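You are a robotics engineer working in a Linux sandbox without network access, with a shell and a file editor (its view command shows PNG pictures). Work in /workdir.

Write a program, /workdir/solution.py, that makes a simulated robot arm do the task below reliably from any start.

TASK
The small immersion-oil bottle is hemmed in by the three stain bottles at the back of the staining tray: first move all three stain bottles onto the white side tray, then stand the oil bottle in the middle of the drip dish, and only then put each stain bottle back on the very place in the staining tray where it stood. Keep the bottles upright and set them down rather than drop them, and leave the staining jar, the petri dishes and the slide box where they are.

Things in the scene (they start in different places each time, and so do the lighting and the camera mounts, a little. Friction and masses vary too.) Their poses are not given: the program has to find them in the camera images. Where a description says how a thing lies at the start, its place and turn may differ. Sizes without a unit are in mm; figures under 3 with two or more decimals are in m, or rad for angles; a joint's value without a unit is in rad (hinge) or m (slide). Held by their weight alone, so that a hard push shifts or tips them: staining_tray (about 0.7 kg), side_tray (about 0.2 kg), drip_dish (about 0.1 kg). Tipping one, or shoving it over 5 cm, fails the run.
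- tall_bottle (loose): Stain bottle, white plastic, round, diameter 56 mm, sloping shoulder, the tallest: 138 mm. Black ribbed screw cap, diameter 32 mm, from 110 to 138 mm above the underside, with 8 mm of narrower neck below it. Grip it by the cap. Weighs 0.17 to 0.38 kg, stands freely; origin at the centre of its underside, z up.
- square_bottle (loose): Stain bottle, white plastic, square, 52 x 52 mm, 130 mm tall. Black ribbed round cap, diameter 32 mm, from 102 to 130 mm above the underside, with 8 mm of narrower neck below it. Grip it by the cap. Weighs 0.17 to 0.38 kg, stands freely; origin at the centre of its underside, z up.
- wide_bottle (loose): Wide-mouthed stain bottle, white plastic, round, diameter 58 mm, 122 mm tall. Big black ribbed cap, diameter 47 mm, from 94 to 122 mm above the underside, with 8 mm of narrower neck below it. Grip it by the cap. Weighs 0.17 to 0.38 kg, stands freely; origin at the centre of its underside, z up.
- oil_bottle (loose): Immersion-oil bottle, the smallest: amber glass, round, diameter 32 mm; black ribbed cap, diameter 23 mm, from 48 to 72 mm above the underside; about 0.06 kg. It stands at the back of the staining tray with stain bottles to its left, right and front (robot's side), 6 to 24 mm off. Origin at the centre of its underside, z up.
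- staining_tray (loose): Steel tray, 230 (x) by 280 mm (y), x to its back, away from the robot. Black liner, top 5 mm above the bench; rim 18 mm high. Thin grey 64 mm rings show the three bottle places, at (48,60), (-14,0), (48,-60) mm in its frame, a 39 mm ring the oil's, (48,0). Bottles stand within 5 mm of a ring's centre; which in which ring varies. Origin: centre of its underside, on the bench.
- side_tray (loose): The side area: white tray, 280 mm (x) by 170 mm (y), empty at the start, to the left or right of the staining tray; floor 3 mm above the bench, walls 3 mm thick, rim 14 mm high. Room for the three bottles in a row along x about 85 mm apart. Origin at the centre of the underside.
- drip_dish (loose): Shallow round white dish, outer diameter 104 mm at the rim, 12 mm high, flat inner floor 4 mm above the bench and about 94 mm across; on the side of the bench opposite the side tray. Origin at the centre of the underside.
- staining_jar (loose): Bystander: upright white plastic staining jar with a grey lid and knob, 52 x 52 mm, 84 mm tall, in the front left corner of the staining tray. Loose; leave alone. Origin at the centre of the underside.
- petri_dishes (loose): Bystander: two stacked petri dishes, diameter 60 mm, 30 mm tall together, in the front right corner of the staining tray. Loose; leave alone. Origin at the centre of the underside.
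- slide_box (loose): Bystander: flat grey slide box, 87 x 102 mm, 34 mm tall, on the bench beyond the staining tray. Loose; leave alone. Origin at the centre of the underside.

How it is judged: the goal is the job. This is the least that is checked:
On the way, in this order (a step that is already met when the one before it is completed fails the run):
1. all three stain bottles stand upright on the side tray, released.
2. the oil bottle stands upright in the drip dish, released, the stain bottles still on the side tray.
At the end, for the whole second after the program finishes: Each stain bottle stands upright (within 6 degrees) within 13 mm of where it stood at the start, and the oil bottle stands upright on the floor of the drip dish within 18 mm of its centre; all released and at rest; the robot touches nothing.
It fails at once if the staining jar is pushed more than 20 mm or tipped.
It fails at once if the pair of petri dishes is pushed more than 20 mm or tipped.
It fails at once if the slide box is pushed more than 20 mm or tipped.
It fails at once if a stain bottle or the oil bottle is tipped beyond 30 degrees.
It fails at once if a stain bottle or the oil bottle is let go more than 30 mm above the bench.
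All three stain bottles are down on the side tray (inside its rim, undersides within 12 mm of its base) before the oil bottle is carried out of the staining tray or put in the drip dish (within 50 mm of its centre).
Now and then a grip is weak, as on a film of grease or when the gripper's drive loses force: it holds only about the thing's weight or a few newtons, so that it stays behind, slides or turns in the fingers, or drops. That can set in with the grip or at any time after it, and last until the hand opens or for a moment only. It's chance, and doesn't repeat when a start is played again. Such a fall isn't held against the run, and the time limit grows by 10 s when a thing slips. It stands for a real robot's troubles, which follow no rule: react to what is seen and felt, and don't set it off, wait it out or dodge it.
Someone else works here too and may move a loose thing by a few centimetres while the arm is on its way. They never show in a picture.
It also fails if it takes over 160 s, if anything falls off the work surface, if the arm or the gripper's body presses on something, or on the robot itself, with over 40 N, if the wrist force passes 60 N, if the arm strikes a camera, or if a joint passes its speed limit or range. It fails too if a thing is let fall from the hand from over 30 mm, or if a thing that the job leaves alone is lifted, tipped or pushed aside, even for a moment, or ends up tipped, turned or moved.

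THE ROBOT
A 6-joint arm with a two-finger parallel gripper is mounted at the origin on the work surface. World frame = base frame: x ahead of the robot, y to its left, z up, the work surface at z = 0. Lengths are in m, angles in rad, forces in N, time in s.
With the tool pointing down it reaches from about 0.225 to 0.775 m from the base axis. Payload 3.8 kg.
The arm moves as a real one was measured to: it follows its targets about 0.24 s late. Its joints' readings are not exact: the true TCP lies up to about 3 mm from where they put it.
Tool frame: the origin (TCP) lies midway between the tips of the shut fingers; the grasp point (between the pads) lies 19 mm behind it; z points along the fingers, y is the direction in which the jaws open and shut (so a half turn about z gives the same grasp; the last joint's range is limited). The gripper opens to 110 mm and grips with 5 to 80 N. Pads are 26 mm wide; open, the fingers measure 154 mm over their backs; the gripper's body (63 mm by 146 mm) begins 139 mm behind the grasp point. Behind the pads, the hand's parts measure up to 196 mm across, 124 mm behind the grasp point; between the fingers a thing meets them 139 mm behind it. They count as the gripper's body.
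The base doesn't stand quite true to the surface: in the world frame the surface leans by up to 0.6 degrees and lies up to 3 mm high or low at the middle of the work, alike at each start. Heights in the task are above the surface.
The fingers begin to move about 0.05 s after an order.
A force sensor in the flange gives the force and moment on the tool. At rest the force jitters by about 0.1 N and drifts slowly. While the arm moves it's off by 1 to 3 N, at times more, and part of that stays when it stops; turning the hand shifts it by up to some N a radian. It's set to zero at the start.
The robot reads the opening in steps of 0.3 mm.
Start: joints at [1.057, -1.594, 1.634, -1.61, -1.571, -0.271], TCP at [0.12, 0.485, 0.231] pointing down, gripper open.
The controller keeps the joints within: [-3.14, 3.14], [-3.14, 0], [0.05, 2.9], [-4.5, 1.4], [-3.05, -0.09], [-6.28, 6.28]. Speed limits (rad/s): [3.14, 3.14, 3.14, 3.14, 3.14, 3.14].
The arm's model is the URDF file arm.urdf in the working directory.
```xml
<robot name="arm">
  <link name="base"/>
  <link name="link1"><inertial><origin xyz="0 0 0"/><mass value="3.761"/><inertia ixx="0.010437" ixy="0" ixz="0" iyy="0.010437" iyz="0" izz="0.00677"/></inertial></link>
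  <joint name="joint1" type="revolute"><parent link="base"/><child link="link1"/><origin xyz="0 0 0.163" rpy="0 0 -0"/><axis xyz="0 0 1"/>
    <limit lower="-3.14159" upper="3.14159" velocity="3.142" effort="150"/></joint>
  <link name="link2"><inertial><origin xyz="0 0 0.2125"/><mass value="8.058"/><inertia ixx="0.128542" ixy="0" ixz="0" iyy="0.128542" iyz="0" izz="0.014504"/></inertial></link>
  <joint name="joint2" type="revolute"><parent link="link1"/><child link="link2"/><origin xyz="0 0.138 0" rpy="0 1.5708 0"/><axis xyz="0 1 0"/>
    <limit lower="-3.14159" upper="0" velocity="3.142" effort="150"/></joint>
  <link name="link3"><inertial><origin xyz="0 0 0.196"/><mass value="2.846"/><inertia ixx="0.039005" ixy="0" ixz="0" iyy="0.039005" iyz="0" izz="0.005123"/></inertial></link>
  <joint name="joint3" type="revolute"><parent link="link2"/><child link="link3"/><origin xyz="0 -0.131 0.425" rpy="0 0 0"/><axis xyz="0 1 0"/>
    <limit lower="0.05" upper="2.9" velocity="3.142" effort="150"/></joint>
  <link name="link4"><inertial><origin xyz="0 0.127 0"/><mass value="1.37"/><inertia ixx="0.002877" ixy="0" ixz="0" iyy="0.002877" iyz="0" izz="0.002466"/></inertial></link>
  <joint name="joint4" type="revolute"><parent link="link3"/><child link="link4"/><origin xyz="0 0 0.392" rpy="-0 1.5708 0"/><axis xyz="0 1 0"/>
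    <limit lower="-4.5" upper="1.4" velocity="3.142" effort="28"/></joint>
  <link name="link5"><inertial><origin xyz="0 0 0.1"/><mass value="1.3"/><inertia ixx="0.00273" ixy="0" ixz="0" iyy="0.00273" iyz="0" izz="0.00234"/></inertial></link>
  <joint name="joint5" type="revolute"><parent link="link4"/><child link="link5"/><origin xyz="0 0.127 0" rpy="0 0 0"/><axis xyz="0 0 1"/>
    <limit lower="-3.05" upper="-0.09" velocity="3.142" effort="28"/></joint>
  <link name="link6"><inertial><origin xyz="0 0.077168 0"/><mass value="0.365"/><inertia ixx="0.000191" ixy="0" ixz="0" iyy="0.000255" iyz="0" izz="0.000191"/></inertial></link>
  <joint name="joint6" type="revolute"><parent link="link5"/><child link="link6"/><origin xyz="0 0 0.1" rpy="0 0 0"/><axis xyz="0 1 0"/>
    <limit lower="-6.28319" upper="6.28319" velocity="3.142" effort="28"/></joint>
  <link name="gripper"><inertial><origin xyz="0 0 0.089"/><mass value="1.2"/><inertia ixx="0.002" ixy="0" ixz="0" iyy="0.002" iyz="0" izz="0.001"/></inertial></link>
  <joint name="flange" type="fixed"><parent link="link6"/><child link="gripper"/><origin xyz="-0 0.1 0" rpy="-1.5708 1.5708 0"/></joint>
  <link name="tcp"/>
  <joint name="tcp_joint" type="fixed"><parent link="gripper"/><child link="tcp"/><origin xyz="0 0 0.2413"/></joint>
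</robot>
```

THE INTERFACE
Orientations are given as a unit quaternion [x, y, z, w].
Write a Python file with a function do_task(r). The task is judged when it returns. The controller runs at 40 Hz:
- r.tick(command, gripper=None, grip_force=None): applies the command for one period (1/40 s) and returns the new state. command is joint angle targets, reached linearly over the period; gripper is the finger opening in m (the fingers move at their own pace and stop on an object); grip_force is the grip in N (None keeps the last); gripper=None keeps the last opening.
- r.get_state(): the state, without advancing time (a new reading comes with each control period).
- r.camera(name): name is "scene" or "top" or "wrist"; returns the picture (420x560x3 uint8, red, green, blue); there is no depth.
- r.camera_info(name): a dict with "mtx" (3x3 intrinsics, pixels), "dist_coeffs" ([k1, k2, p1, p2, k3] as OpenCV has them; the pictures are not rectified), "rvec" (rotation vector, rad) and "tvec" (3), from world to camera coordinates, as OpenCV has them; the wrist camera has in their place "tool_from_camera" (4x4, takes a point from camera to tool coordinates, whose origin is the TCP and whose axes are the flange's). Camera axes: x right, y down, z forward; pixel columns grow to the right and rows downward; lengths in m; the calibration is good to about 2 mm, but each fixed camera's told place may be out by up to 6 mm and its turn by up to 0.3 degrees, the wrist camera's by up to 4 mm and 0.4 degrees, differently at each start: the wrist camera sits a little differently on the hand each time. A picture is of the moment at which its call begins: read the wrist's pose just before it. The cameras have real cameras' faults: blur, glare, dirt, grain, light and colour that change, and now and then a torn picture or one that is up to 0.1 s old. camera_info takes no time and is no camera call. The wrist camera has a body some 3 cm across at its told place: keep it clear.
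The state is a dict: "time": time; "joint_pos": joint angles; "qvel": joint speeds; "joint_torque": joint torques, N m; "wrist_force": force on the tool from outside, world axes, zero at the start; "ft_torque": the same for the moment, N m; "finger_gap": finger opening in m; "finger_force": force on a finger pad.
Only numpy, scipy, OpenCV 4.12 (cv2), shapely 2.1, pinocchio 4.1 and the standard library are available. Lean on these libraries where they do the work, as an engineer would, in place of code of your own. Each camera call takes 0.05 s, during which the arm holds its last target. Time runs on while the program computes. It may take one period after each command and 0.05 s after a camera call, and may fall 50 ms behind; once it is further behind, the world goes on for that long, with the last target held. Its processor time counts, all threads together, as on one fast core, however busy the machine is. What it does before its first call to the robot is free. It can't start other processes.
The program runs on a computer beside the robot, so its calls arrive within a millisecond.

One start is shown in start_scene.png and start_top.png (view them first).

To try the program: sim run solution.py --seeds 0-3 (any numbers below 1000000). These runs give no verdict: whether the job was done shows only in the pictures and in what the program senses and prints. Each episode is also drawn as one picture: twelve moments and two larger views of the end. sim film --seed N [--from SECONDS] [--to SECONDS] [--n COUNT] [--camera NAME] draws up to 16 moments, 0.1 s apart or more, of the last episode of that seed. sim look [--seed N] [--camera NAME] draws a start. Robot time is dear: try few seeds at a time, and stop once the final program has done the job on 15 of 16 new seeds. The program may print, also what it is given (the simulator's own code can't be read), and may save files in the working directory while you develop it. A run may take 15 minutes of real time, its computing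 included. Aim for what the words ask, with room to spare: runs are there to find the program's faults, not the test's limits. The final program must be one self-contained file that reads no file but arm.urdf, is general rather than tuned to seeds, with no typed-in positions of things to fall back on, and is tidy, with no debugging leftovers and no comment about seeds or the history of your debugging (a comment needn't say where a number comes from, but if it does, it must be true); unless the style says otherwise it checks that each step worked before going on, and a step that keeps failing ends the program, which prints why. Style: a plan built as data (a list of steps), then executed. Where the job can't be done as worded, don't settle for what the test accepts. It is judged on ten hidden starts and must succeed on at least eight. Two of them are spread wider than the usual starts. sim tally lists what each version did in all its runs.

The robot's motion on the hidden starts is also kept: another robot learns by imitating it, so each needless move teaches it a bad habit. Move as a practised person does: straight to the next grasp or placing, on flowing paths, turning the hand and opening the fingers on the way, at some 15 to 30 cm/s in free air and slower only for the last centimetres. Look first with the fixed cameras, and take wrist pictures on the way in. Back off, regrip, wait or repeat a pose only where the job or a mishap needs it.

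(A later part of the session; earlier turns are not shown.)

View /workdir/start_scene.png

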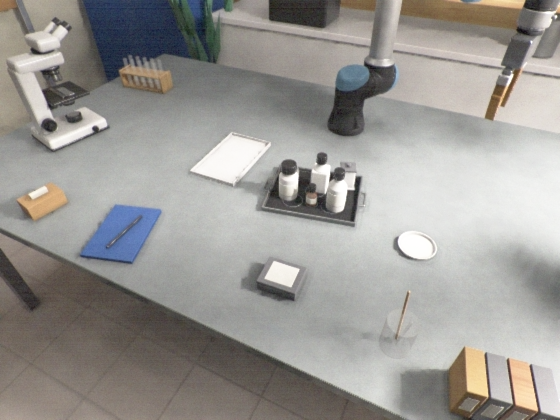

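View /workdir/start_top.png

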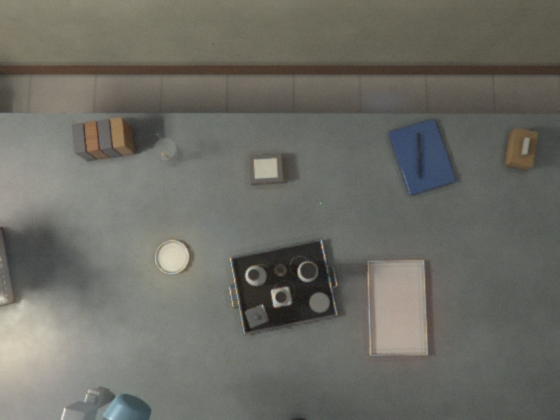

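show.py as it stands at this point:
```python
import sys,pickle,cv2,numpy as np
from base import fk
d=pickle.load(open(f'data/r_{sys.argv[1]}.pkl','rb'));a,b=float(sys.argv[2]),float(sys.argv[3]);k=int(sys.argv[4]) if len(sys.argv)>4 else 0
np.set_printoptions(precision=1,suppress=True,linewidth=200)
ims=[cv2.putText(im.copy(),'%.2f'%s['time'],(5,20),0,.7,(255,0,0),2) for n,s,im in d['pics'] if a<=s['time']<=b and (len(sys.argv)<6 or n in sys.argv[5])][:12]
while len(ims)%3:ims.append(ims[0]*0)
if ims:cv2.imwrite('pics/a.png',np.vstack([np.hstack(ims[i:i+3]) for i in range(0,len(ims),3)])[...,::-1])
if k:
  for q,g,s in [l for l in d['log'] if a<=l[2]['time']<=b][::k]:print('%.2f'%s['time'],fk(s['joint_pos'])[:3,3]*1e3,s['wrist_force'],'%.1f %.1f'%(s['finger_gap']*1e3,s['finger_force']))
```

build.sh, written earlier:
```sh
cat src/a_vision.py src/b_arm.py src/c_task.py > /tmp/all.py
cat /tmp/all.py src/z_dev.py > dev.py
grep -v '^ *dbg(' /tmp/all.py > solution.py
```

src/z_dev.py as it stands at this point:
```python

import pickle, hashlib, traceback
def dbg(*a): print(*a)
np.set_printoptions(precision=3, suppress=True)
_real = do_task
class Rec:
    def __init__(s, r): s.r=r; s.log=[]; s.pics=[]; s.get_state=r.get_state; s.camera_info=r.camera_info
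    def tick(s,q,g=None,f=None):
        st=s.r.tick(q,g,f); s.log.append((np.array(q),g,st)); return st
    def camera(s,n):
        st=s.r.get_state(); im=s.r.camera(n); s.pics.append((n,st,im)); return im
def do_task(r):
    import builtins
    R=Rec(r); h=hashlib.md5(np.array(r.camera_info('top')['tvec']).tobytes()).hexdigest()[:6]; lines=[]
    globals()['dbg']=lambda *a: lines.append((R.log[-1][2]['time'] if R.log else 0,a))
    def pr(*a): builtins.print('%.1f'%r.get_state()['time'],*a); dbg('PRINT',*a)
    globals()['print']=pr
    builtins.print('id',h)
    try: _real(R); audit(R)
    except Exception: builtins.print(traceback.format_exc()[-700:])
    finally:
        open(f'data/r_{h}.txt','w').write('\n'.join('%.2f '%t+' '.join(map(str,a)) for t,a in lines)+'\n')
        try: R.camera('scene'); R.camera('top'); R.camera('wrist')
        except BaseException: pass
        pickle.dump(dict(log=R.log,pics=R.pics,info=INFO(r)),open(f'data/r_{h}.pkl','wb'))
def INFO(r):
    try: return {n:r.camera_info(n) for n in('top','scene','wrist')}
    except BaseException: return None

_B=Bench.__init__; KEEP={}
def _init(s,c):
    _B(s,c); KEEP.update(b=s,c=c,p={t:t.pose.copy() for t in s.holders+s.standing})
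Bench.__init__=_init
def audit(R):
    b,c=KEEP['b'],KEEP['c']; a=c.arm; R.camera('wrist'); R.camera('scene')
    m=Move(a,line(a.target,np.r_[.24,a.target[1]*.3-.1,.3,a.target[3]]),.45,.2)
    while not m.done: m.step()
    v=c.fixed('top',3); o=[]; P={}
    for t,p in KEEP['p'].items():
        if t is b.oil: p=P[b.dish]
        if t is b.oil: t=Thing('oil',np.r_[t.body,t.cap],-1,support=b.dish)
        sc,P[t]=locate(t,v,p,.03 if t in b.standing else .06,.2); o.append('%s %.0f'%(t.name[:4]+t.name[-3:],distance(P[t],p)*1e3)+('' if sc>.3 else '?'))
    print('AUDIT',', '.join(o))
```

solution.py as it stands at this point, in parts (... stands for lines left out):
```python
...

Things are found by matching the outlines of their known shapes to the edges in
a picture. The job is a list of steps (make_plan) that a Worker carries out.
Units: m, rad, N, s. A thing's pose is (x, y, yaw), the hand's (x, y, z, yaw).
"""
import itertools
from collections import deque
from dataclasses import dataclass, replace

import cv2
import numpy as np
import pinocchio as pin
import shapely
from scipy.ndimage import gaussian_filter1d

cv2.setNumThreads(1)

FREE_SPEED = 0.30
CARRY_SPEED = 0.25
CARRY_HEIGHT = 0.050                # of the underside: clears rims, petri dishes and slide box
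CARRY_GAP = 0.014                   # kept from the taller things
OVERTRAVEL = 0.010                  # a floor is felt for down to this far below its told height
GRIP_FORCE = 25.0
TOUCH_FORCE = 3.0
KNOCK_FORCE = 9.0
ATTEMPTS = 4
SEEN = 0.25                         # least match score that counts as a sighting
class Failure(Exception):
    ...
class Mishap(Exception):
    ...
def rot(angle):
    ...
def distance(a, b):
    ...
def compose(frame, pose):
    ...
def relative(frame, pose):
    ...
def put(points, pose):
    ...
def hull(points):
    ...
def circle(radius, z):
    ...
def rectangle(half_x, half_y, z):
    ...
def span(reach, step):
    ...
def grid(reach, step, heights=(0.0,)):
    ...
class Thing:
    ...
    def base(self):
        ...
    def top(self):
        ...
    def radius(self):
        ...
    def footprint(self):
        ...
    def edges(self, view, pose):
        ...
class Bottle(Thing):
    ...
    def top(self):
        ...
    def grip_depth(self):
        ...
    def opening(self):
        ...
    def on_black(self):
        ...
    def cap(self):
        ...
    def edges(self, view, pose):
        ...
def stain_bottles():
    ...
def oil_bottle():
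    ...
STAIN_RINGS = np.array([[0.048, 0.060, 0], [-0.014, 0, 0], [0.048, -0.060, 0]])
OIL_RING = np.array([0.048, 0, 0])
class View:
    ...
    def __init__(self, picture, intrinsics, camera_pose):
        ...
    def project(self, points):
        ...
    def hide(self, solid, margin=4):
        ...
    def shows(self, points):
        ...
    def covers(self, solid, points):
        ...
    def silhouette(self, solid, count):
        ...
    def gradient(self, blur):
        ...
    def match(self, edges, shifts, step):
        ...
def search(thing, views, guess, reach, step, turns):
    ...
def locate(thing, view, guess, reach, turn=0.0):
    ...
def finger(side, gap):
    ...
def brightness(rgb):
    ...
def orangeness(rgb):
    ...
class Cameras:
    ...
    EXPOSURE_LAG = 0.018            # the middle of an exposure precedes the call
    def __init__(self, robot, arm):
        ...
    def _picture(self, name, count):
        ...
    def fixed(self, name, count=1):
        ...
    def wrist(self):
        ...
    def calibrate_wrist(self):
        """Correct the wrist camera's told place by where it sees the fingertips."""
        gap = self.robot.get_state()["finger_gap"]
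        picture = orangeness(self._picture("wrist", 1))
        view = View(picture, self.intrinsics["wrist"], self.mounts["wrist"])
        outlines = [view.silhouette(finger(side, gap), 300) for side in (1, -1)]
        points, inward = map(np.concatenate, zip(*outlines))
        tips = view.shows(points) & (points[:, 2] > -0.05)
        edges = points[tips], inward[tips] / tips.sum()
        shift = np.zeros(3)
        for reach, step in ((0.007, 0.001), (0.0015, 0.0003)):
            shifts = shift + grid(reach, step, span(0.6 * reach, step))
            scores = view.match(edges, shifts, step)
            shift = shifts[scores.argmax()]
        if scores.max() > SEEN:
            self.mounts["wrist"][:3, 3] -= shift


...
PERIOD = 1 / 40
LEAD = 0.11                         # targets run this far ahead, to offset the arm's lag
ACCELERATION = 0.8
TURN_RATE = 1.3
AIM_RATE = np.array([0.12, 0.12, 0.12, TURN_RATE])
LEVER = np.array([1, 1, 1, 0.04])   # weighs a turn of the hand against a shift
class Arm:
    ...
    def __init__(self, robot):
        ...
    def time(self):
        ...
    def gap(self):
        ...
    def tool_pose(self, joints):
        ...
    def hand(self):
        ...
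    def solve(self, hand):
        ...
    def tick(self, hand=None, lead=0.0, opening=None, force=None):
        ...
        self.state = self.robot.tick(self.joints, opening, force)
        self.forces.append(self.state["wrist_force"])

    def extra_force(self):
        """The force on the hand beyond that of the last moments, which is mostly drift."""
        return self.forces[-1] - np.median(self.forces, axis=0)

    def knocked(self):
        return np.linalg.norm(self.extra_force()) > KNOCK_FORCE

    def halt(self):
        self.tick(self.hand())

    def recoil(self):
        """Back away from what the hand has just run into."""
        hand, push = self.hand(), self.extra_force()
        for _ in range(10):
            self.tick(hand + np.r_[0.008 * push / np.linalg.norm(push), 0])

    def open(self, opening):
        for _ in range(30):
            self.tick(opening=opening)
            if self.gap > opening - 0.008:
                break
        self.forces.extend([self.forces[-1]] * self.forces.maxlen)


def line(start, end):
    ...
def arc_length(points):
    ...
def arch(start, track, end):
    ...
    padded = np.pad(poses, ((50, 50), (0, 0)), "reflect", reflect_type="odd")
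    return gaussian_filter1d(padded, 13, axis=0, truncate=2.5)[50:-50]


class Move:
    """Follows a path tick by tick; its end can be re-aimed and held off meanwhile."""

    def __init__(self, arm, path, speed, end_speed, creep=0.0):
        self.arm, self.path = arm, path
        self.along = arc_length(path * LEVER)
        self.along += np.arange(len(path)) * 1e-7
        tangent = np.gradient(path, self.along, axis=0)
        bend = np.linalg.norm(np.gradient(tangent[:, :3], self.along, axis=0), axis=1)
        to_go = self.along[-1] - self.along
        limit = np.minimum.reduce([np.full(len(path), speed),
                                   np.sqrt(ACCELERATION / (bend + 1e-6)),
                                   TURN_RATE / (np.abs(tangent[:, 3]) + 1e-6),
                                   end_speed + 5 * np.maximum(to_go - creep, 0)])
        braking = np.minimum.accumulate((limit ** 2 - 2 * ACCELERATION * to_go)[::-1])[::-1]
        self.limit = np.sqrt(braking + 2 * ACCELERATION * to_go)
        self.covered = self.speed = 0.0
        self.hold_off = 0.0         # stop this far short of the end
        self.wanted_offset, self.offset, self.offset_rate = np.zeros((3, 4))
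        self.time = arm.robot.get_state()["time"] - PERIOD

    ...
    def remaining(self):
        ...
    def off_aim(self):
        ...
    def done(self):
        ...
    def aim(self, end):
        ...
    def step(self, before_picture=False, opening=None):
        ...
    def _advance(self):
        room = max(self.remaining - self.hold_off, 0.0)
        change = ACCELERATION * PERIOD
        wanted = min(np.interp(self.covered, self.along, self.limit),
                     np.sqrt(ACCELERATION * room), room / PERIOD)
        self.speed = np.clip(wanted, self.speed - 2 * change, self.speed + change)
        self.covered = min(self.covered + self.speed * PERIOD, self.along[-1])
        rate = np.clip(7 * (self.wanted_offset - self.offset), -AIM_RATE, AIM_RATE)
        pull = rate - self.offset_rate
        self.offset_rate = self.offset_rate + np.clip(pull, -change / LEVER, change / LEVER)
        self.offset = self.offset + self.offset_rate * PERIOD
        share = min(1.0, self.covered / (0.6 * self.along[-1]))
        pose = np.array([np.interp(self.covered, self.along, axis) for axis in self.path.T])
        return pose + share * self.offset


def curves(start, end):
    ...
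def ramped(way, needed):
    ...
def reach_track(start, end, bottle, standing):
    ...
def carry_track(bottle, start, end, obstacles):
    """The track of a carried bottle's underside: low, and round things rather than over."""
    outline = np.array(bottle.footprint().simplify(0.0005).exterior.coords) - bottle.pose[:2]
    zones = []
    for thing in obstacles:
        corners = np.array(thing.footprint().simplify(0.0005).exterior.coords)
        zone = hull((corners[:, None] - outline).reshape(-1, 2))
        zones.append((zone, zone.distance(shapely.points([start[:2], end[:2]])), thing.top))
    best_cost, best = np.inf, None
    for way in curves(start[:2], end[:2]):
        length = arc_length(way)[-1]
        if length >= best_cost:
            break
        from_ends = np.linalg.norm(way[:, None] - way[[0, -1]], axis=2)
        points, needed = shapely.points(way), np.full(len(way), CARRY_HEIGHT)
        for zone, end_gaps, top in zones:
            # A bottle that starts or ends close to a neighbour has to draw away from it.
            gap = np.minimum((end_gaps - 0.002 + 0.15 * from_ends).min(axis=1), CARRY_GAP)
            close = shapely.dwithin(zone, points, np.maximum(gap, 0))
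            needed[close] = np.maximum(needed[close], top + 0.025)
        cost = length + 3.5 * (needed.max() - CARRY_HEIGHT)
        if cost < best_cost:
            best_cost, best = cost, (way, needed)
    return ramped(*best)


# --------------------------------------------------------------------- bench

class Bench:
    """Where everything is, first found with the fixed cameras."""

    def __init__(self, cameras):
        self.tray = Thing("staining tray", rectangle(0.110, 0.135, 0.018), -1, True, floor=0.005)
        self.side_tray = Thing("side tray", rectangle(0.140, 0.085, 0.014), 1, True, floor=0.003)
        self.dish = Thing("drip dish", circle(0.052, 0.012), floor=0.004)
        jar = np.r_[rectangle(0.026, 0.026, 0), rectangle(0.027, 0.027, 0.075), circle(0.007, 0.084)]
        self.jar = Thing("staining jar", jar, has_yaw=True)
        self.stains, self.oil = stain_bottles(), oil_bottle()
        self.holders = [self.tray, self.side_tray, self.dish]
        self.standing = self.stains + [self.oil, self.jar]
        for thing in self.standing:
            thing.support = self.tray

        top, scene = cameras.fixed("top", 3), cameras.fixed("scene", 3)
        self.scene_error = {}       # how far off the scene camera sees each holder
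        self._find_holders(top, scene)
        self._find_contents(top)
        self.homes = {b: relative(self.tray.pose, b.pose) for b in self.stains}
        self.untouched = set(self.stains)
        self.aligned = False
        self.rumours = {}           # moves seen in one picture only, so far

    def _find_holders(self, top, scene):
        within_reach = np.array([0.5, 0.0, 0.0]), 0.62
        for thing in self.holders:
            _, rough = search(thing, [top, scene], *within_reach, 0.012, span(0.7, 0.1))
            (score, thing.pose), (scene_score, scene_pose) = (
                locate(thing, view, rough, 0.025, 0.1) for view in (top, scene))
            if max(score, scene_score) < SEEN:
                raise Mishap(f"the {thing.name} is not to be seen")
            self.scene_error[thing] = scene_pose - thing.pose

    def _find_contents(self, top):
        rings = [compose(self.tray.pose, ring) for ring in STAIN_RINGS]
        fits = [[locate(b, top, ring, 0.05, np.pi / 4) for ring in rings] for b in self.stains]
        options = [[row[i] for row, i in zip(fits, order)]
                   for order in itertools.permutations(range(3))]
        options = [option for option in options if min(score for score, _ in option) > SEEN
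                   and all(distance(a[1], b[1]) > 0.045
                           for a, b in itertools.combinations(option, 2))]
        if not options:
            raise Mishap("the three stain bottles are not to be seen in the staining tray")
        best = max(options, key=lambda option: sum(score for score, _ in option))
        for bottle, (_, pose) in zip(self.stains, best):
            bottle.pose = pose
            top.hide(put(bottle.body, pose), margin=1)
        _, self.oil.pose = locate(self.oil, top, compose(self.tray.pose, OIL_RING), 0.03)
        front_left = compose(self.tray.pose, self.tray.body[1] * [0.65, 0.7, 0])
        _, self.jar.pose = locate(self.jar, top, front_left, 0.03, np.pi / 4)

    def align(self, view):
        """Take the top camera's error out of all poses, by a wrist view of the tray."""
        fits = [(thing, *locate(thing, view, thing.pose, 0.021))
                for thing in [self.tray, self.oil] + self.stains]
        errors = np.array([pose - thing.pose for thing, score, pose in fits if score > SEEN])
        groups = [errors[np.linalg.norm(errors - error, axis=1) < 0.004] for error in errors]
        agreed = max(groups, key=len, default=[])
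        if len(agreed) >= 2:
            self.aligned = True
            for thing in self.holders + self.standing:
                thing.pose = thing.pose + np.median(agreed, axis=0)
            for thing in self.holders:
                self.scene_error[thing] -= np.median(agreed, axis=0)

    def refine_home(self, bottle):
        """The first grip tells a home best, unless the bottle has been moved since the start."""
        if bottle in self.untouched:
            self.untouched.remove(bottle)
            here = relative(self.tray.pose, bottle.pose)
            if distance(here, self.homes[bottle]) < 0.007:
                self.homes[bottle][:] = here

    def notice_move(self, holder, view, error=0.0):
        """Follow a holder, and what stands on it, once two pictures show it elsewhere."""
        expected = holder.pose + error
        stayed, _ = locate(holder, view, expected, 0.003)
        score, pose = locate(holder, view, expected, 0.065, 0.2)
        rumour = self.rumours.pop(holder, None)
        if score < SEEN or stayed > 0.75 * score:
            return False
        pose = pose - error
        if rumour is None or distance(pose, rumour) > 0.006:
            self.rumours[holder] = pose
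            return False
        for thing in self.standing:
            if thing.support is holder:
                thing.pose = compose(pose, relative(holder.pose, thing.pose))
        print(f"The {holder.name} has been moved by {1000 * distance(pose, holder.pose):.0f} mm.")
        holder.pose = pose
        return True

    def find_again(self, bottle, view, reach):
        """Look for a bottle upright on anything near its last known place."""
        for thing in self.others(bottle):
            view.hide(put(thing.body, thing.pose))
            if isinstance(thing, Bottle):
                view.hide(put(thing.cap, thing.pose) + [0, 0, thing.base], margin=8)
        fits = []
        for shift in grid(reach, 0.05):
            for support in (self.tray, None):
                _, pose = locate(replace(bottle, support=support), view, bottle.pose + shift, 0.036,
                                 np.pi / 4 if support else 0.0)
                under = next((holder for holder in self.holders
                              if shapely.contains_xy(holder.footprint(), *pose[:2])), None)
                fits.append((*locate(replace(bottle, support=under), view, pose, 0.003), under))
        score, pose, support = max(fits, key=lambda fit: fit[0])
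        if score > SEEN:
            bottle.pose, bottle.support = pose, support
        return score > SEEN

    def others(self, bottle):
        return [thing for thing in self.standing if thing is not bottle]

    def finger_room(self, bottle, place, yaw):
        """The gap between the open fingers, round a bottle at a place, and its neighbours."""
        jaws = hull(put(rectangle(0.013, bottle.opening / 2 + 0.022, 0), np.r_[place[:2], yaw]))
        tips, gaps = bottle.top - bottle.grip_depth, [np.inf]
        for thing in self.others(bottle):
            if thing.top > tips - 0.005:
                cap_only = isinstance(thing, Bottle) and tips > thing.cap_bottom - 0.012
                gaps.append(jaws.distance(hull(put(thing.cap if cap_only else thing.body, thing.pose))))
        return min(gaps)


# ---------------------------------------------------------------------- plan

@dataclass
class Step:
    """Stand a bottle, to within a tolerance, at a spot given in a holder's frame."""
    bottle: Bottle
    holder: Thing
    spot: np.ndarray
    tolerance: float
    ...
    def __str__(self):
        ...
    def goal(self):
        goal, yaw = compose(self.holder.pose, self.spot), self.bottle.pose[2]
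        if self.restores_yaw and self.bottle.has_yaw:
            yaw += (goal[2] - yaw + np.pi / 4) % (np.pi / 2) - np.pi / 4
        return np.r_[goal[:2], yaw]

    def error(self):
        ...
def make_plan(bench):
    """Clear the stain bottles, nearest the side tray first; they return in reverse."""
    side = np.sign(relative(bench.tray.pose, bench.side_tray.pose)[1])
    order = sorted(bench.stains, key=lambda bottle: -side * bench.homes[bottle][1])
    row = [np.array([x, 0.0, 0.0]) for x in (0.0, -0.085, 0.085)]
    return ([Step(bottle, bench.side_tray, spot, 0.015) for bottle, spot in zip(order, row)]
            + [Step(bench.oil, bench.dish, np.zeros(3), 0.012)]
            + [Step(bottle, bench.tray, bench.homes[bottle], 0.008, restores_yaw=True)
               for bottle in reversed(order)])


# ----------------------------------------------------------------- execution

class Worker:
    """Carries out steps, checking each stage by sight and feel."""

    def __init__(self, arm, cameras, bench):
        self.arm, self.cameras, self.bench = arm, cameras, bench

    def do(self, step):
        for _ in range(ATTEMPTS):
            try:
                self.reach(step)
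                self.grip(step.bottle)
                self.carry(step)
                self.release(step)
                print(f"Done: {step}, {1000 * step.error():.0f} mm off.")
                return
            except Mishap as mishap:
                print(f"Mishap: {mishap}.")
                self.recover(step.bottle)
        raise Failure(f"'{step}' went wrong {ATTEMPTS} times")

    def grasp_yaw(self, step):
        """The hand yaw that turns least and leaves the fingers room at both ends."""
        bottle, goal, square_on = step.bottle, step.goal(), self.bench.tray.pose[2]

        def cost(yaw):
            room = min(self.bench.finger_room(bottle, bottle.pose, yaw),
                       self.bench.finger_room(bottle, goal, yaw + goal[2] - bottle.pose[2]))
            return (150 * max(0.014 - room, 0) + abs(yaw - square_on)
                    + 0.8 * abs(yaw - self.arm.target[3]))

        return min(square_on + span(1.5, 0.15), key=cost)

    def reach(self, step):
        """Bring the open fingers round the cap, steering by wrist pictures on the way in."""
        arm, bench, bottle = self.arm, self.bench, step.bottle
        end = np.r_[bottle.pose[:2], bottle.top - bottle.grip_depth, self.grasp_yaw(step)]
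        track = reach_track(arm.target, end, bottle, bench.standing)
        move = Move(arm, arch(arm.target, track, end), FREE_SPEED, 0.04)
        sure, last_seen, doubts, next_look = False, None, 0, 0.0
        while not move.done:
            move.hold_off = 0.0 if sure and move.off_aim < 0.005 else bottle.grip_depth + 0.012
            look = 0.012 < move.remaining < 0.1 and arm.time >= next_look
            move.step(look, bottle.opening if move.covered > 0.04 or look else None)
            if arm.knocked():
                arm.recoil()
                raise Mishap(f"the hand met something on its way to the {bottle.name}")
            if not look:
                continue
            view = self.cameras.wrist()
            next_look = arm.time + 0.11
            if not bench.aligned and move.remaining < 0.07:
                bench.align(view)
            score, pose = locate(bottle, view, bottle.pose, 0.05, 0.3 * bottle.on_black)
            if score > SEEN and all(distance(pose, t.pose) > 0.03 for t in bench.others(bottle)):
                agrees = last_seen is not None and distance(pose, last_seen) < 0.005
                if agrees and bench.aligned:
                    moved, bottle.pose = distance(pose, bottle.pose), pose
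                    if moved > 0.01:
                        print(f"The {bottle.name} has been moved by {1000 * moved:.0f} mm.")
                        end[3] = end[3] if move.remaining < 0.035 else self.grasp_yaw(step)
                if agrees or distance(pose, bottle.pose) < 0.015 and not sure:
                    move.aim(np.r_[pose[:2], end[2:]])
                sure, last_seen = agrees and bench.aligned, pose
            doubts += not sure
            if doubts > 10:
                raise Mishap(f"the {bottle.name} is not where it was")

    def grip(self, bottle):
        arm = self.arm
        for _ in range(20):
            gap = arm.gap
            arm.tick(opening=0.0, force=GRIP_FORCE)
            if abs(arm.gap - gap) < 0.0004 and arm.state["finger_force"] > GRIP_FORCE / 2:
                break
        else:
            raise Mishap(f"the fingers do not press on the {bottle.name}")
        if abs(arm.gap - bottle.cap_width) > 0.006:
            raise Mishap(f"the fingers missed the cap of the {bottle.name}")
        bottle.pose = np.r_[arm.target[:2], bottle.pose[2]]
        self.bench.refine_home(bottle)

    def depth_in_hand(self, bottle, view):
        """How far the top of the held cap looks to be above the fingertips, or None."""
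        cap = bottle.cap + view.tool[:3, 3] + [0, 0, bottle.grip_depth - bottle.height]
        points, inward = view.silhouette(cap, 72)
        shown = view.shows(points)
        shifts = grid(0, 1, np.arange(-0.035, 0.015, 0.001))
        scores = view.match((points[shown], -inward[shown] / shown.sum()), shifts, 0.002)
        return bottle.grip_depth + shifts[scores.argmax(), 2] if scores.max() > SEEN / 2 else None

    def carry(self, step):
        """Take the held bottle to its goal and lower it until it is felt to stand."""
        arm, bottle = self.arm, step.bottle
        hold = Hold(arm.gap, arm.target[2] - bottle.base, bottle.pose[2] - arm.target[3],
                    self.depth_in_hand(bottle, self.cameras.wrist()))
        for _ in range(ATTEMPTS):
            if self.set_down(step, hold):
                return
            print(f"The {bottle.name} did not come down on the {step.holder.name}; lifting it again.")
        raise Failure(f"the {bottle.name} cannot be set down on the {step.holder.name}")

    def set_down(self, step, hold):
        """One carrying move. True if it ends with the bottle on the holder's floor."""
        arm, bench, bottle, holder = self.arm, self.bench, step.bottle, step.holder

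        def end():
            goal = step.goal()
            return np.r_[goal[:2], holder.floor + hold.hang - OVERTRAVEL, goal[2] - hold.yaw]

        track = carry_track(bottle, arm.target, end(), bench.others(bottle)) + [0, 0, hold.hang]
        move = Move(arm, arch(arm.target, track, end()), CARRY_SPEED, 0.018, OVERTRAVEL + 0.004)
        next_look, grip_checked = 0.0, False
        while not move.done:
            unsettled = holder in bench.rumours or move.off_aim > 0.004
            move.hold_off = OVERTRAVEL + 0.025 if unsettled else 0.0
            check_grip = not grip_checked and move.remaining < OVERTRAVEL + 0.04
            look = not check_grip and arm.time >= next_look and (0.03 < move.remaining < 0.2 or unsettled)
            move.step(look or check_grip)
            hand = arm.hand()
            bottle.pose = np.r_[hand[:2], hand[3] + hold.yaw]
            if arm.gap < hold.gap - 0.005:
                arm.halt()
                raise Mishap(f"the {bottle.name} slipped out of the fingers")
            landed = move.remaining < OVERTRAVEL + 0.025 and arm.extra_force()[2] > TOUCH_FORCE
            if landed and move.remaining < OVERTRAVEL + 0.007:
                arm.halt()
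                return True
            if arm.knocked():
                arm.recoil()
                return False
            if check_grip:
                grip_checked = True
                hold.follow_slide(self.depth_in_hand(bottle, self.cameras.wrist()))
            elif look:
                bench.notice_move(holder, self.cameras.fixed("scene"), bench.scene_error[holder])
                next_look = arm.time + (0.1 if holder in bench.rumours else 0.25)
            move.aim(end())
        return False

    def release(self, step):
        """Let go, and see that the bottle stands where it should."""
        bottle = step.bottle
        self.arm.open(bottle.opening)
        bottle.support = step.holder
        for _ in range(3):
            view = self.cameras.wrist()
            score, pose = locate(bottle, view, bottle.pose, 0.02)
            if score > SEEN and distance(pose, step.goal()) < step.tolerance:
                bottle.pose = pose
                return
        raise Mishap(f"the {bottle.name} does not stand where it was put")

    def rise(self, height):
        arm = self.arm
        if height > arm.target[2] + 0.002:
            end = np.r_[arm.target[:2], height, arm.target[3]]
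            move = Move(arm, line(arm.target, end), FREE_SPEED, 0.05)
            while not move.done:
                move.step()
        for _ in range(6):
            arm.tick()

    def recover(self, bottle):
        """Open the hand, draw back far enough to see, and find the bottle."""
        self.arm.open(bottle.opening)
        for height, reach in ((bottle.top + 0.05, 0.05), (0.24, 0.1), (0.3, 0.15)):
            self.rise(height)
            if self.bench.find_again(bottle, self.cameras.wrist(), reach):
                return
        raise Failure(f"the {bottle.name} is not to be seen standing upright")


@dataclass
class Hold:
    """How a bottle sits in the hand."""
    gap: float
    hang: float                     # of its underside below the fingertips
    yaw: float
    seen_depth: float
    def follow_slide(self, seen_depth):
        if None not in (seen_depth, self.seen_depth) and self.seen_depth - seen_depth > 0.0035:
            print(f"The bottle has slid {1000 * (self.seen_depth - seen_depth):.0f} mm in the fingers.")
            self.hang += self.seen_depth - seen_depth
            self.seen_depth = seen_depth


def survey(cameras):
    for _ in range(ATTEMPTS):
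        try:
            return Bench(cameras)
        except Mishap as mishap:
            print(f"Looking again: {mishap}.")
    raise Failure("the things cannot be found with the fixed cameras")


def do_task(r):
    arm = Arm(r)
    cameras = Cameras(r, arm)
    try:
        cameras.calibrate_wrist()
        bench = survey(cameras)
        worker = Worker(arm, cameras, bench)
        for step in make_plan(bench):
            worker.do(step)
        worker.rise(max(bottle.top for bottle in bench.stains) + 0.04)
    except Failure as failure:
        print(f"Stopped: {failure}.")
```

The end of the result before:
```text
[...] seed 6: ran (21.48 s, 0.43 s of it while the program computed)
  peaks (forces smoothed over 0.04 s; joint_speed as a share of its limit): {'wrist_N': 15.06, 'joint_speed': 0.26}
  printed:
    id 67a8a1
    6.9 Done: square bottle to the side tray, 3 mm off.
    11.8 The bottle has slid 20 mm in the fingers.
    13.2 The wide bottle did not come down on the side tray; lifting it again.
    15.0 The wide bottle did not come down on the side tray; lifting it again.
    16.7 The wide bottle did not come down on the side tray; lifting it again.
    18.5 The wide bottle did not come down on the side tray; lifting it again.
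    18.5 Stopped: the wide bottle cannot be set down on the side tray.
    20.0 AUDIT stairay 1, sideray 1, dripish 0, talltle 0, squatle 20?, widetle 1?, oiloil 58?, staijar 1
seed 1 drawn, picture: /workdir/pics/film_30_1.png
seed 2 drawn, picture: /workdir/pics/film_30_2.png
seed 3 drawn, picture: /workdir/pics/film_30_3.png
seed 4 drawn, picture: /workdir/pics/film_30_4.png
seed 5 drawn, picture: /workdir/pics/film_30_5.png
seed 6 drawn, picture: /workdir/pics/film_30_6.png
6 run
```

```bash
cd /workdir; wc -l solution.py; grep -hE 'inhand|contact|STEP|placed' data/r_22485b.txt data/r_67a8a1.txt data/r_eaf2d5.txt; python3 show.py 67a8a1 8.5 13 0 wrist;  python3 show.py eaf2d5 12.5 13.3 2 none
```

View /workdir/pics/a.png

```text
946 solution.py
4.31 inhand 0.35 0.003
6.43 inhand 0.78 -0.003
7.68 contact -7.79109044966556
7.88 placed 0.62 [ 2.2 -1.   0. ] [(0.28, array([-18.5,  -2.5,   0. ]))]
10.93 inhand 0.37 0.002
13.26 inhand 0.73 -0.004
14.51 contact -7.885342938276993
14.71 placed 0.55 [ 2.2 -0.5  0. ] [(0.23, array([31.5, -3. ,  0. ]))]
18.21 inhand 0.65 -0.003
20.88 inhand 0.72 -0.003
21.71 contact -1.0851109388301996
21.91 placed 0.63 [ 1.5 -0.2  0. ] [(0.28, array([-0.8, -3. ,  0. ]))]
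24.86 inhand 0.41 0.002
26.61 inhand 0.48 -0.002
27.63 contact -3.5111306249642324
27.83 placed 0.36 [1.8 0.  0. ] [(0.55, array([ 0. , -1.5,  0. ]))]
32.01 inhand 0.71 -0.002
34.61 inhand 0.57 -0.002
35.28 contact 1.6568898417154092
35.48 placed 0.59 [0. 0. 0.] [(0.41, array([3. , 1.5, 0. ]))]
38.78 inhand 0.68 -0.004
41.11 inhand 0.57 -0.003
41.76 contact 2.15424312264865
41.96 placed 0.54 [0.2 0.3 0. ] [(0.43, array([-1.2, -0.5,  0. ]))]
44.86 inhand 0.73 -0.003
46.98 inhand 0.44 0.0
47.66 contact 1.923526065504189
47.86 placed 0.69 [-0.5  0.3  0. ] [(0.24, array([ 2.2, -3.5,  0. ]))]
4.08 inhand 0.25 -0.035
5.81 inhand 0.73 -0.006
6.66 contact -1.2525331374479611
6.86 placed 0.65 [ 2.8 -1.8  0. ] [(0.19, array([16. , -1.8,  0. ]))]
9.71 inhand 0.35 0.014
11.73 inhand 0.66 -0.006
13.61 inhand 0.65 -0.006
15.36 inhand 0.66 -0.006
17.11 inhand 0.66 -0.006
4.16 inhand 0.57 -0.003
5.83 inhand 0.74 -0.004
6.61 contact -0.03188962881254219
6.81 placed 0.61 [ 1.8 -1.5  0. ] [(0.33, array([ 1.2, -1. ,  0. ]))]
9.36 inhand 0.58 0.005
11.46 inhand 0.75 -0.004
13.61 inhand 0.74 -0.004
12.51 [336.  226.4 114.1] [ 4. -2. -2.] 29.3 25.0
12.56 [336.  226.4 113.2] [ 3.7 -2.2 -2. ] 29.3 25.0
12.61 [336.  226.4 112.3] [ 4.1 -2.1 -1.4] 29.3 25.0
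12.66 [336.  226.4 111.4] [ 4.4 -2.6 -1.5] 29.3 25.0
12.71 [336.  226.4 110.5] [ 3.9 -2.3 -2.3] 29.3 25.0
12.76 [336.  226.4 109.6] [ 4.2 -1.8 -1.7] 29.3 25.0
12.81 [336.  226.4 108.7] [ 4.  -1.9 -1.1] 29.3 25.0
12.86 [336.  226.4 107.8] [ 4.4 -2.  -2.1] 29.3 25.0
12.96 [336.5 226.5 107.4] [ 2.3 -3.6 11.7] 29.3 25.0
13.01 [336.2 226.5 107.7] [ 4.1 -2.  -3.7] 29.3 25.0
13.06 [335.9 226.3 109. ] [ 4.5 -1.9 -2.5] 29.3 25.0
13.11 [335.8 226.2 110.7] [ 4.  -2.4 -3.1] 29.3 25.0
13.16 [335.7 226.1 112. ] [ 4.2 -2.2 -2.6] 29.3 25.0
13.21 [335.6 226.  113. ] [ 4.9 -2.2 -2.7] 29.3 25.0
```

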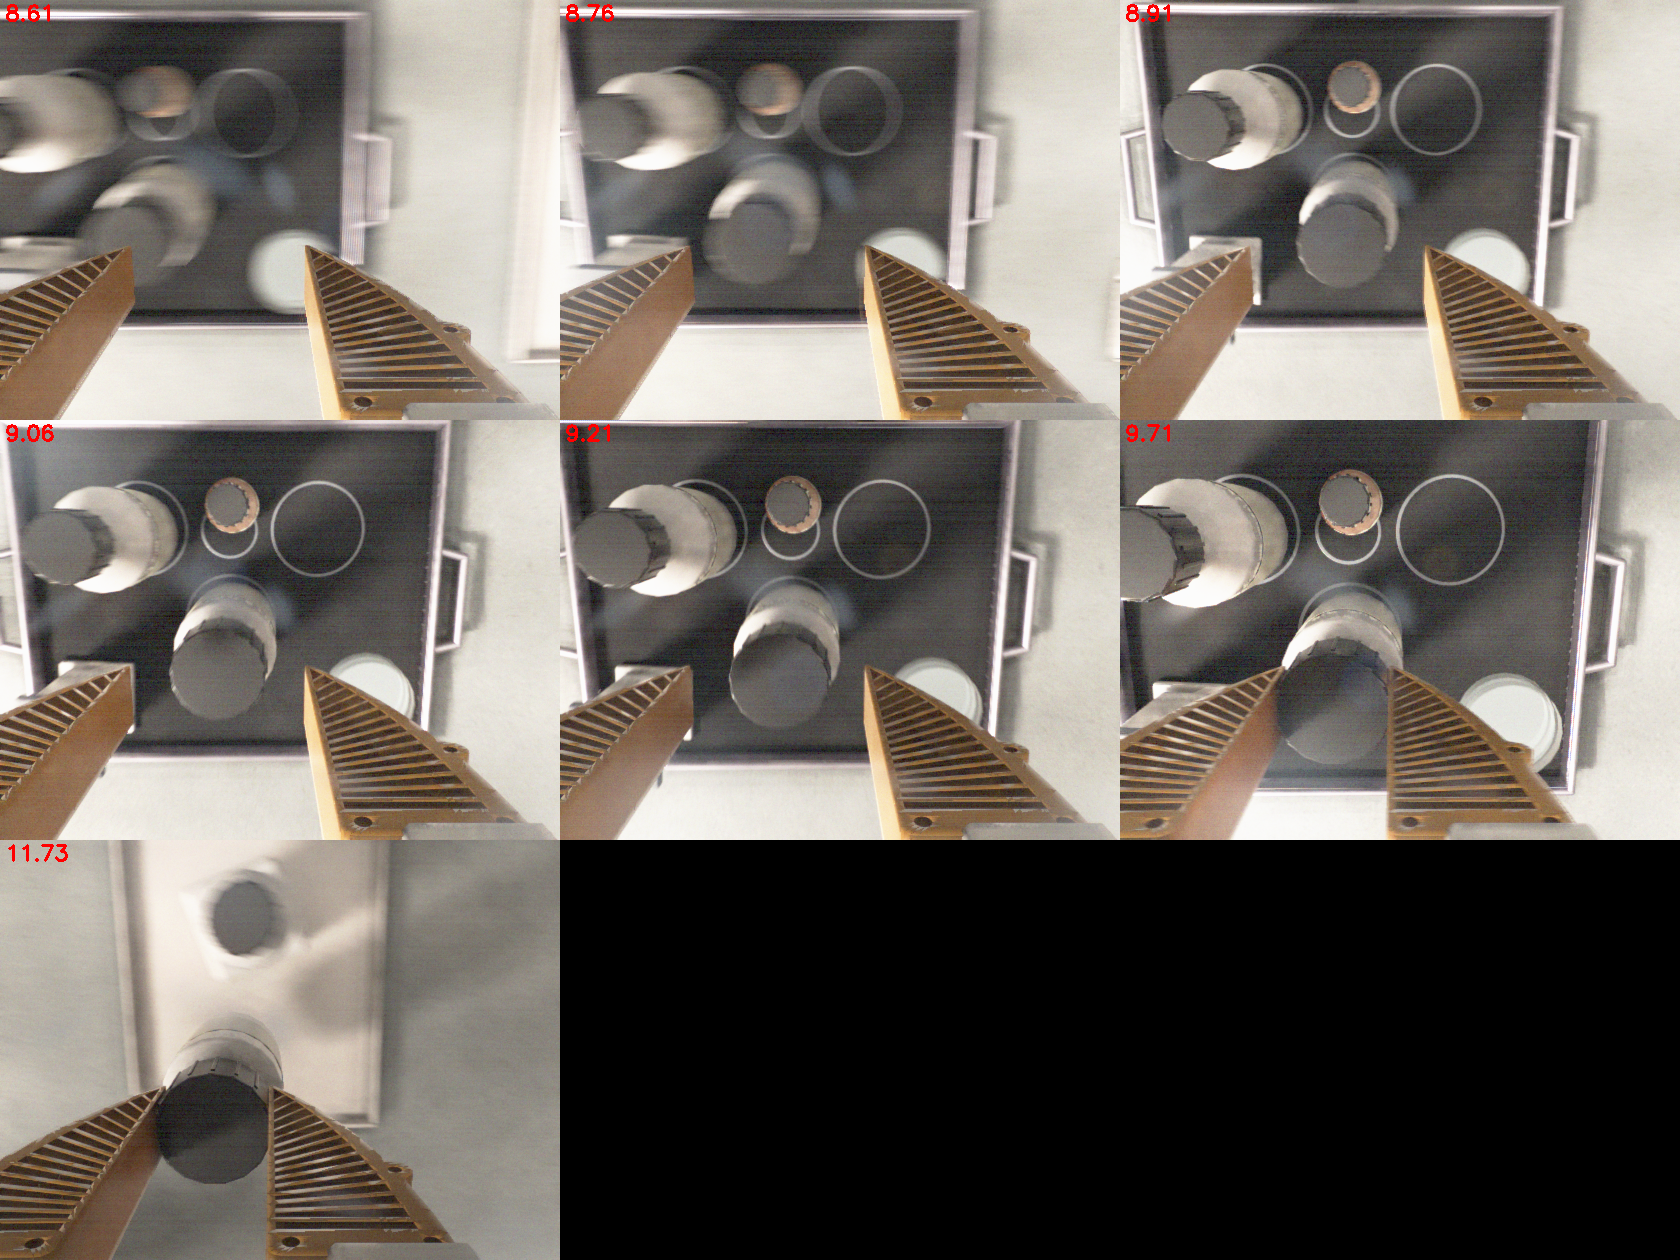

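```bash
cd /workdir; cat > ed.py <<'E'
def edit(f,*pairs):
    s=open(f).read()
    for a,b in pairs:
        if isinstance(a,tuple):
            i=s.index(a[0]);j=s.index(a[1],i) if a[1] else len(s);s=s[:i]+b+s[j:]
        else:
            assert a in s,a;s=s.replace(a,b)
    open(f,'w').write(s)
E
python3 - <<'E'
from ed import edit
edit('src/b_arm.py',
('end_speed, creep=0.0):','end_speed):'),
('''                                   TURN_RATE / (np.abs(tangent[:, 3]) + 1e-6),
                                   end_speed + 5 * np.maximum(to_go - creep, 0)])''','''                                   TURN_RATE / (np.abs(tangent[:, 3]) + 1e-6)])'''),
('''        self.hold_off = 0.0 ''','''        self.end_speed = end_speed
        self.creep = 0.0            # go this last stretch at end_speed
        self.hold_off = 0.0 '''),
('''self.along, self.limit),
''','''self.along, self.limit),
                     self.end_speed + 5 * max(self.remaining - self.creep, 0.0),
'''),
('''np.linalg.norm(push), 0])
''','''np.linalg.norm(push), 0])
        self.tare()
'''),
('''        self.forces.extend([self.forces[-1]] * self.forces.maxlen)
''','''        self.tare()
'''),
('''    def knocked(self)''','''    def tare(self):
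        self.forces.extend([self.forces[-1]] * self.forces.maxlen)

    def knocked(self)'''))
edit('src/c_task.py',
(('    def notice_move(','    def find_again'),'''    def notice_move(self, thing, view, error=0.0):
        """Follow a thing, and what stands on it, once two pictures show it elsewhere."""
        is_holder = thing in self.holders
        expected = thing.pose + error
        stayed, _ = locate(thing, view, expected, 0.003 if is_holder else 0.006)
        score, pose = locate(thing, view, expected, *((0.065, 0.2) if is_holder else (0.045, 0.0)))
        dbg('notice', thing.name, round(stayed, 2), round(score, 2), ((pose - expected) * 1e3).round(1))
        pose = pose - error
        rumour = self.rumours.pop(thing, None)
        if is_holder:
            moved = score > 0.8 * SEEN and stayed < 0.75 * score
        else:
            moved = score > 1.3 * SEEN and stayed < 0.6 * score and self.is_vacant(pose, thing)
        if moved and (rumour is None or distance(pose, rumour) > 0.008):
            self.rumours[thing] = pose
        elif moved:
            for rider in self.standing:
                if rider.support is thing:
                    rider.pose = compose(pose, relative(thing.pose, rider.pose))
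            print(f"The {thing.name} has been moved by {1000 * distance(pose, thing.pose):.0f} mm.")
            thing.pose = pose

    def watch_neighbours(self, bottle, view):
        for other in self.others(bottle):
            if isinstance(other, Bottle) and distance(other.pose, bottle.pose) < 0.2:
                self.notice_move(other, view)

'''),
('''    def finger_room(''','''    def is_vacant(self, place, bottle):
        """False if a bottle seen at this place can only be another thing mistaken for it."""
        return all(distance(place, thing.pose) > 0.035 for thing in self.others(bottle))

    def roomy_spot(self, bottle, wish):
        """The spot on the side tray nearest the wished one that leaves room for the hand."""
        spots = wish + grid(0.2, 0.005)
        inside = self.side_tray.body[0, :2] - bottle.radius - 0.012
        spots = spots[(np.abs(spots[:, :2]) < inside).all(axis=1)]
        cost = np.linalg.norm(spots - wish, axis=1)
        for thing in self.others(bottle):
            apart = spots[:, :2] - relative(self.side_tray.pose, thing.pose)[:2]
            cost += 20 * np.maximum(0.078 - np.linalg.norm(apart, axis=1), 0)
        return spots[cost.argmin()]

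    def finger_room('''),
('''    spot: np.ndarray
''','''    spot: Callable[[], np.ndarray]
'''),
("compose(self.holder.pose, self.spot), self","compose(self.holder.pose, self.spot()), self"),
(("    return ([Step(bottle, bench.side_tray","\n\n\n# ---"),'''    clear = [Step(bottle, bench.side_tray, partial(bench.roomy_spot, bottle, wish), 0.015)
             for bottle, wish in zip(order, row)]
    fetch = [Step(bench.oil, bench.dish, partial(np.zeros, 3), 0.012)]
    put_back = [Step(bottle, bench.tray, partial(bench.homes.get, bottle), 0.008, restores_yaw=True)
                for bottle in reversed(order)]
    return clear + fetch + put_back'''),
("self.homes[bottle][:] = here","self.homes[bottle] = here"),
("all(distance(pose, t.pose) > 0.03 for t in bench.others(bottle))","bench.is_vacant(pose, bottle)"),
('''                bench.align(view)
''','''                bench.align(view)
            elif move.remaining < 0.07:
                bench.watch_neighbours(bottle, view)
'''),
(("        cap = bottle.cap + view.tool","        shifts = grid(0, 1"),'''        underside = view.tool[:3, 3] + [0, 0, bottle.grip_depth - bottle.height]
        points, inward = view.silhouette(bottle.cap + underside, 120)
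        body = put(bottle.body, bottle.pose * [0, 0, 1]) + underside
        shown = view.shows(points) & view.covers(body, points)
'''),
("np.arange(-0.035, 0.015, 0.001)","np.arange(-0.032, 0.008, 0.001)"),
("scores.max() > SEEN / 2","scores.max() > SEEN"),
("CARRY_SPEED, 0.018, OVERTRAVEL + 0.004)","CARRY_SPEED, 0.018)"),
(("        next_look, grip_checked = 0.0, False","    def release("),'''        next_look, grip_checked, patience = 0.0, False, arm.time + 8
        while not move.done:
            touchdown = OVERTRAVEL + hold.slide
            to_go = move.remaining - touchdown
            unsettled = (holder in bench.rumours or move.off_aim > 0.004) and arm.time < patience
            move.hold_off = touchdown + 0.025 if unsettled else 0.0
            move.creep = touchdown + 0.004
            check_grip = not grip_checked and to_go < 0.055
            look = not check_grip and arm.time >= next_look and (0.02 < to_go < 0.2 or unsettled)
            move.step(look or check_grip)
            hand = arm.hand()
            bottle.pose = np.r_[hand[:2], hand[3] + hold.yaw]
            if arm.gap < hold.gap - 0.005:
                arm.halt()
                raise Mishap(f"the {bottle.name} slipped out of the fingers")
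            if to_go < 0.007 and arm.extra_force()[2] > TOUCH_FORCE:
                dbg('contact', (hand[2] - end()[2] - OVERTRAVEL) * 1e3)
                arm.halt()
                return True
            if arm.knocked():
                arm.recoil()
                return False
            if check_grip:
                grip_checked = True
                hold.note_depth(self.depth_in_hand(bottle, self.cameras.wrist()))
            elif look:
                bench.notice_move(holder, self.cameras.fixed("scene"), bench.scene_error[holder])
                next_look = arm.time + (0.1 if holder in bench.rumours else 0.25)
                move.aim(end())
        return False

'''),
(("    seen_depth: float","def survey"),'''    first_depth: float
    slide: float = 0.0

    def note_depth(self, depth):
        if None not in (depth, self.first_depth) and self.first_depth - depth > 0.0025:
            self.slide = min(self.first_depth - depth, 0.025)
            print(f"The bottle has slid {1000 * self.slide:.0f} mm in the fingers.")


'''),
("+ [0, 0, hold.hang]\n","\n        track[:, 2] += hold.hang\n"),("bench.others(bottle)) \n","bench.others(bottle))\n"),
('''    def grasp_yaw(''','''    def finish(self, plan):
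        """Draw back, and put right any stain bottle that has been moved off its place since."""
        last_steps = {step.bottle: step for step in plan}.values()
        step = plan[-1]
        for _ in range(ATTEMPTS):
            self.rise(0.2)
            for _ in range(2):
                self.bench.watch_neighbours(step.bottle, self.cameras.wrist())
            step = next((step for step in last_steps if step.error() > step.tolerance), None)
            if step is None:
                return
            self.do(step)
        raise Failure("the bottles do not stay in their places")

    def grasp_yaw('''),
(("        for step in make_plan(bench):","    except Failure"),'''        plan = make_plan(bench)
        for step in plan:
            worker.do(step)
        worker.finish(plan)
'''))
edit('src/a_vision.py',("import dataclass, replace\n","import dataclass, replace\nfrom functools import partial\nfrom typing import Callable\n"))
edit('src/z_dev.py',("pics=R.pics,","pics=[(n,s,cv2.imencode('.jpg',im,[1,96])[1]) for n,s,im in R.pics],"),
("def pr(*a): builtins.print('%.1f'%r.get_state()['time'],*a); dbg","def pr(*a): a[0].startswith('Done') or builtins.print('%.1f'%r.get_state()['time'],*a); dbg"))
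edit('show.py',("im.copy()","(im.copy() if im.ndim==3 else cv2.imdecode(im,1))"))
E
sh build.sh; grep -nE '^(def|class) ' solution.py | tr '\n' ' '; sim run dev.py --seeds 2-3;  grep -hE 'inhand|contact' data/r_fb31b2.txt data/r_250730.txt | paste - - -
```

```text
33:class Failure(Exception): 37:class Mishap(Exception): 43:def rot(angle): 48:def distance(a, b): 53:def compose(frame, pose): 58:def relative(frame, pose): 63:def put(points, pose): 68:def hull(points): 73:def circle(radius, z): 78:def rectangle(half_x, half_y, z): 83:def span(reach, step): 88:def grid(reach, step, heights=(0.0,)): 98:class Thing: 130:class Bottle(Thing): 169:def stain_bottles(): 180:def oil_bottle(): 192:class View: 256:def search(thing, views, guess, reach, step, turns): 268:def locate(thing, view, guess, reach, turn=0.0): 277:def finger(side, gap): 283:def brightness(rgb): 287:def orangeness(rgb): 292:class Cameras: 359:class Arm: 438:def line(start, end): 443:def arc_length(points): 447:def arch(start, track, end): 459:class Move: 524:def curves(start, end): 536:def ramped(way, needed): 543:def reach_track(start, end, bottle, standing): 556:def carry_track(bottle, start, end, obstacles): 584:class Bench: 735:class Step: 756:def make_plan(bench): 771:class Worker: 964:class Hold: 978:def survey(cameras): 987:def do_task(r): seed 2: ran (47.36 s, 0.46 s of it while the program computed)
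  peaks (forces smoothed over 0.04 s; joint_speed as a share of its limit): {'wrist_N': 18.17, 'joint_speed': 0.3}; upsets: ['side_tray was moved 19 mm at 5.7 s']
  printed:
    id fb31b2
    6.1 The side tray has been moved by 18 mm.
    45.9 AUDIT stairay 0, sideray 19, dripish 1, talltle 2, squatle 2, widetle 2, oiloil 1, staijar 0
seed 3: ran (51.03 s, 0.53 s of it while the program computed)
  peaks (forces smoothed over 0.04 s; joint_speed as a share of its limit): {'wrist_N': 18.75, 'joint_speed': 0.28}; upsets: ['side_tray was moved 25 mm at 2.0 s']
  printed:
    id 250730
    5.5 The side tray has been moved by 25 mm.
    6.0 The bottle has slid 6 mm in the fingers.
    49.5 AUDIT stairay 0, sideray 25, dripish 0, talltle 1, squatle 2, widetle 3, oiloil 4, staijar 0
seed 2 drawn, picture: /workdir/pics/film_32_2.png
seed 3 drawn, picture: /workdir/pics/film_32_3.png
2 run
4.53 inhand 0.71 0.0	5.98 inhand 0.65 -0.002	7.11 contact -0.9696586888415428
9.88 inhand 0.66 -0.001	11.71 inhand 0.59 -0.003	12.63 contact -1.6109672795051928
15.78 inhand 0.63 -0.002	18.13 inhand 0.62 -0.003	19.03 contact -1.213345020888065
21.81 inhand 0.73 -0.003	24.21 inhand 0.42 -0.004	24.96 contact 1.8441747555823385
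29.53 inhand 0.59 0.0	31.63 inhand 0.61 0.002	32.41 contact 1.3325047147965483
35.46 inhand 0.52 0.001	37.28 inhand 0.61 0.003	38.01 contact 2.0889125715767376
40.88 inhand 0.59 0.003	42.36 inhand 0.62 0.004	43.13 contact 1.1735561949806437
4.24 inhand 0.74 -0.002	5.97 inhand 0.6 -0.008	7.12 contact 0.7350580497505702
10.39 inhand 0.65 -0.001	12.84 inhand 0.65 -0.003	13.64 contact 0.7694288942903058
17.09 inhand 0.69 0.0	19.67 inhand 0.68 -0.002	20.42 contact 1.7308332919720812
23.52 inhand 0.81 -0.002	25.14 inhand 0.68 -0.003	26.32 contact -5.356841653668965
30.67 inhand 0.61 0.003	33.02 inhand 0.65 0.004	33.92 contact -1.246388241367821
37.34 inhand 0.61 0.001	39.77 inhand 0.62 0.003	40.62 contact -0.29507090282917225
43.74 inhand 0.47 0.001	45.59 inhand 0.65 0.005	46.47 contact -0.4270240574367531
```

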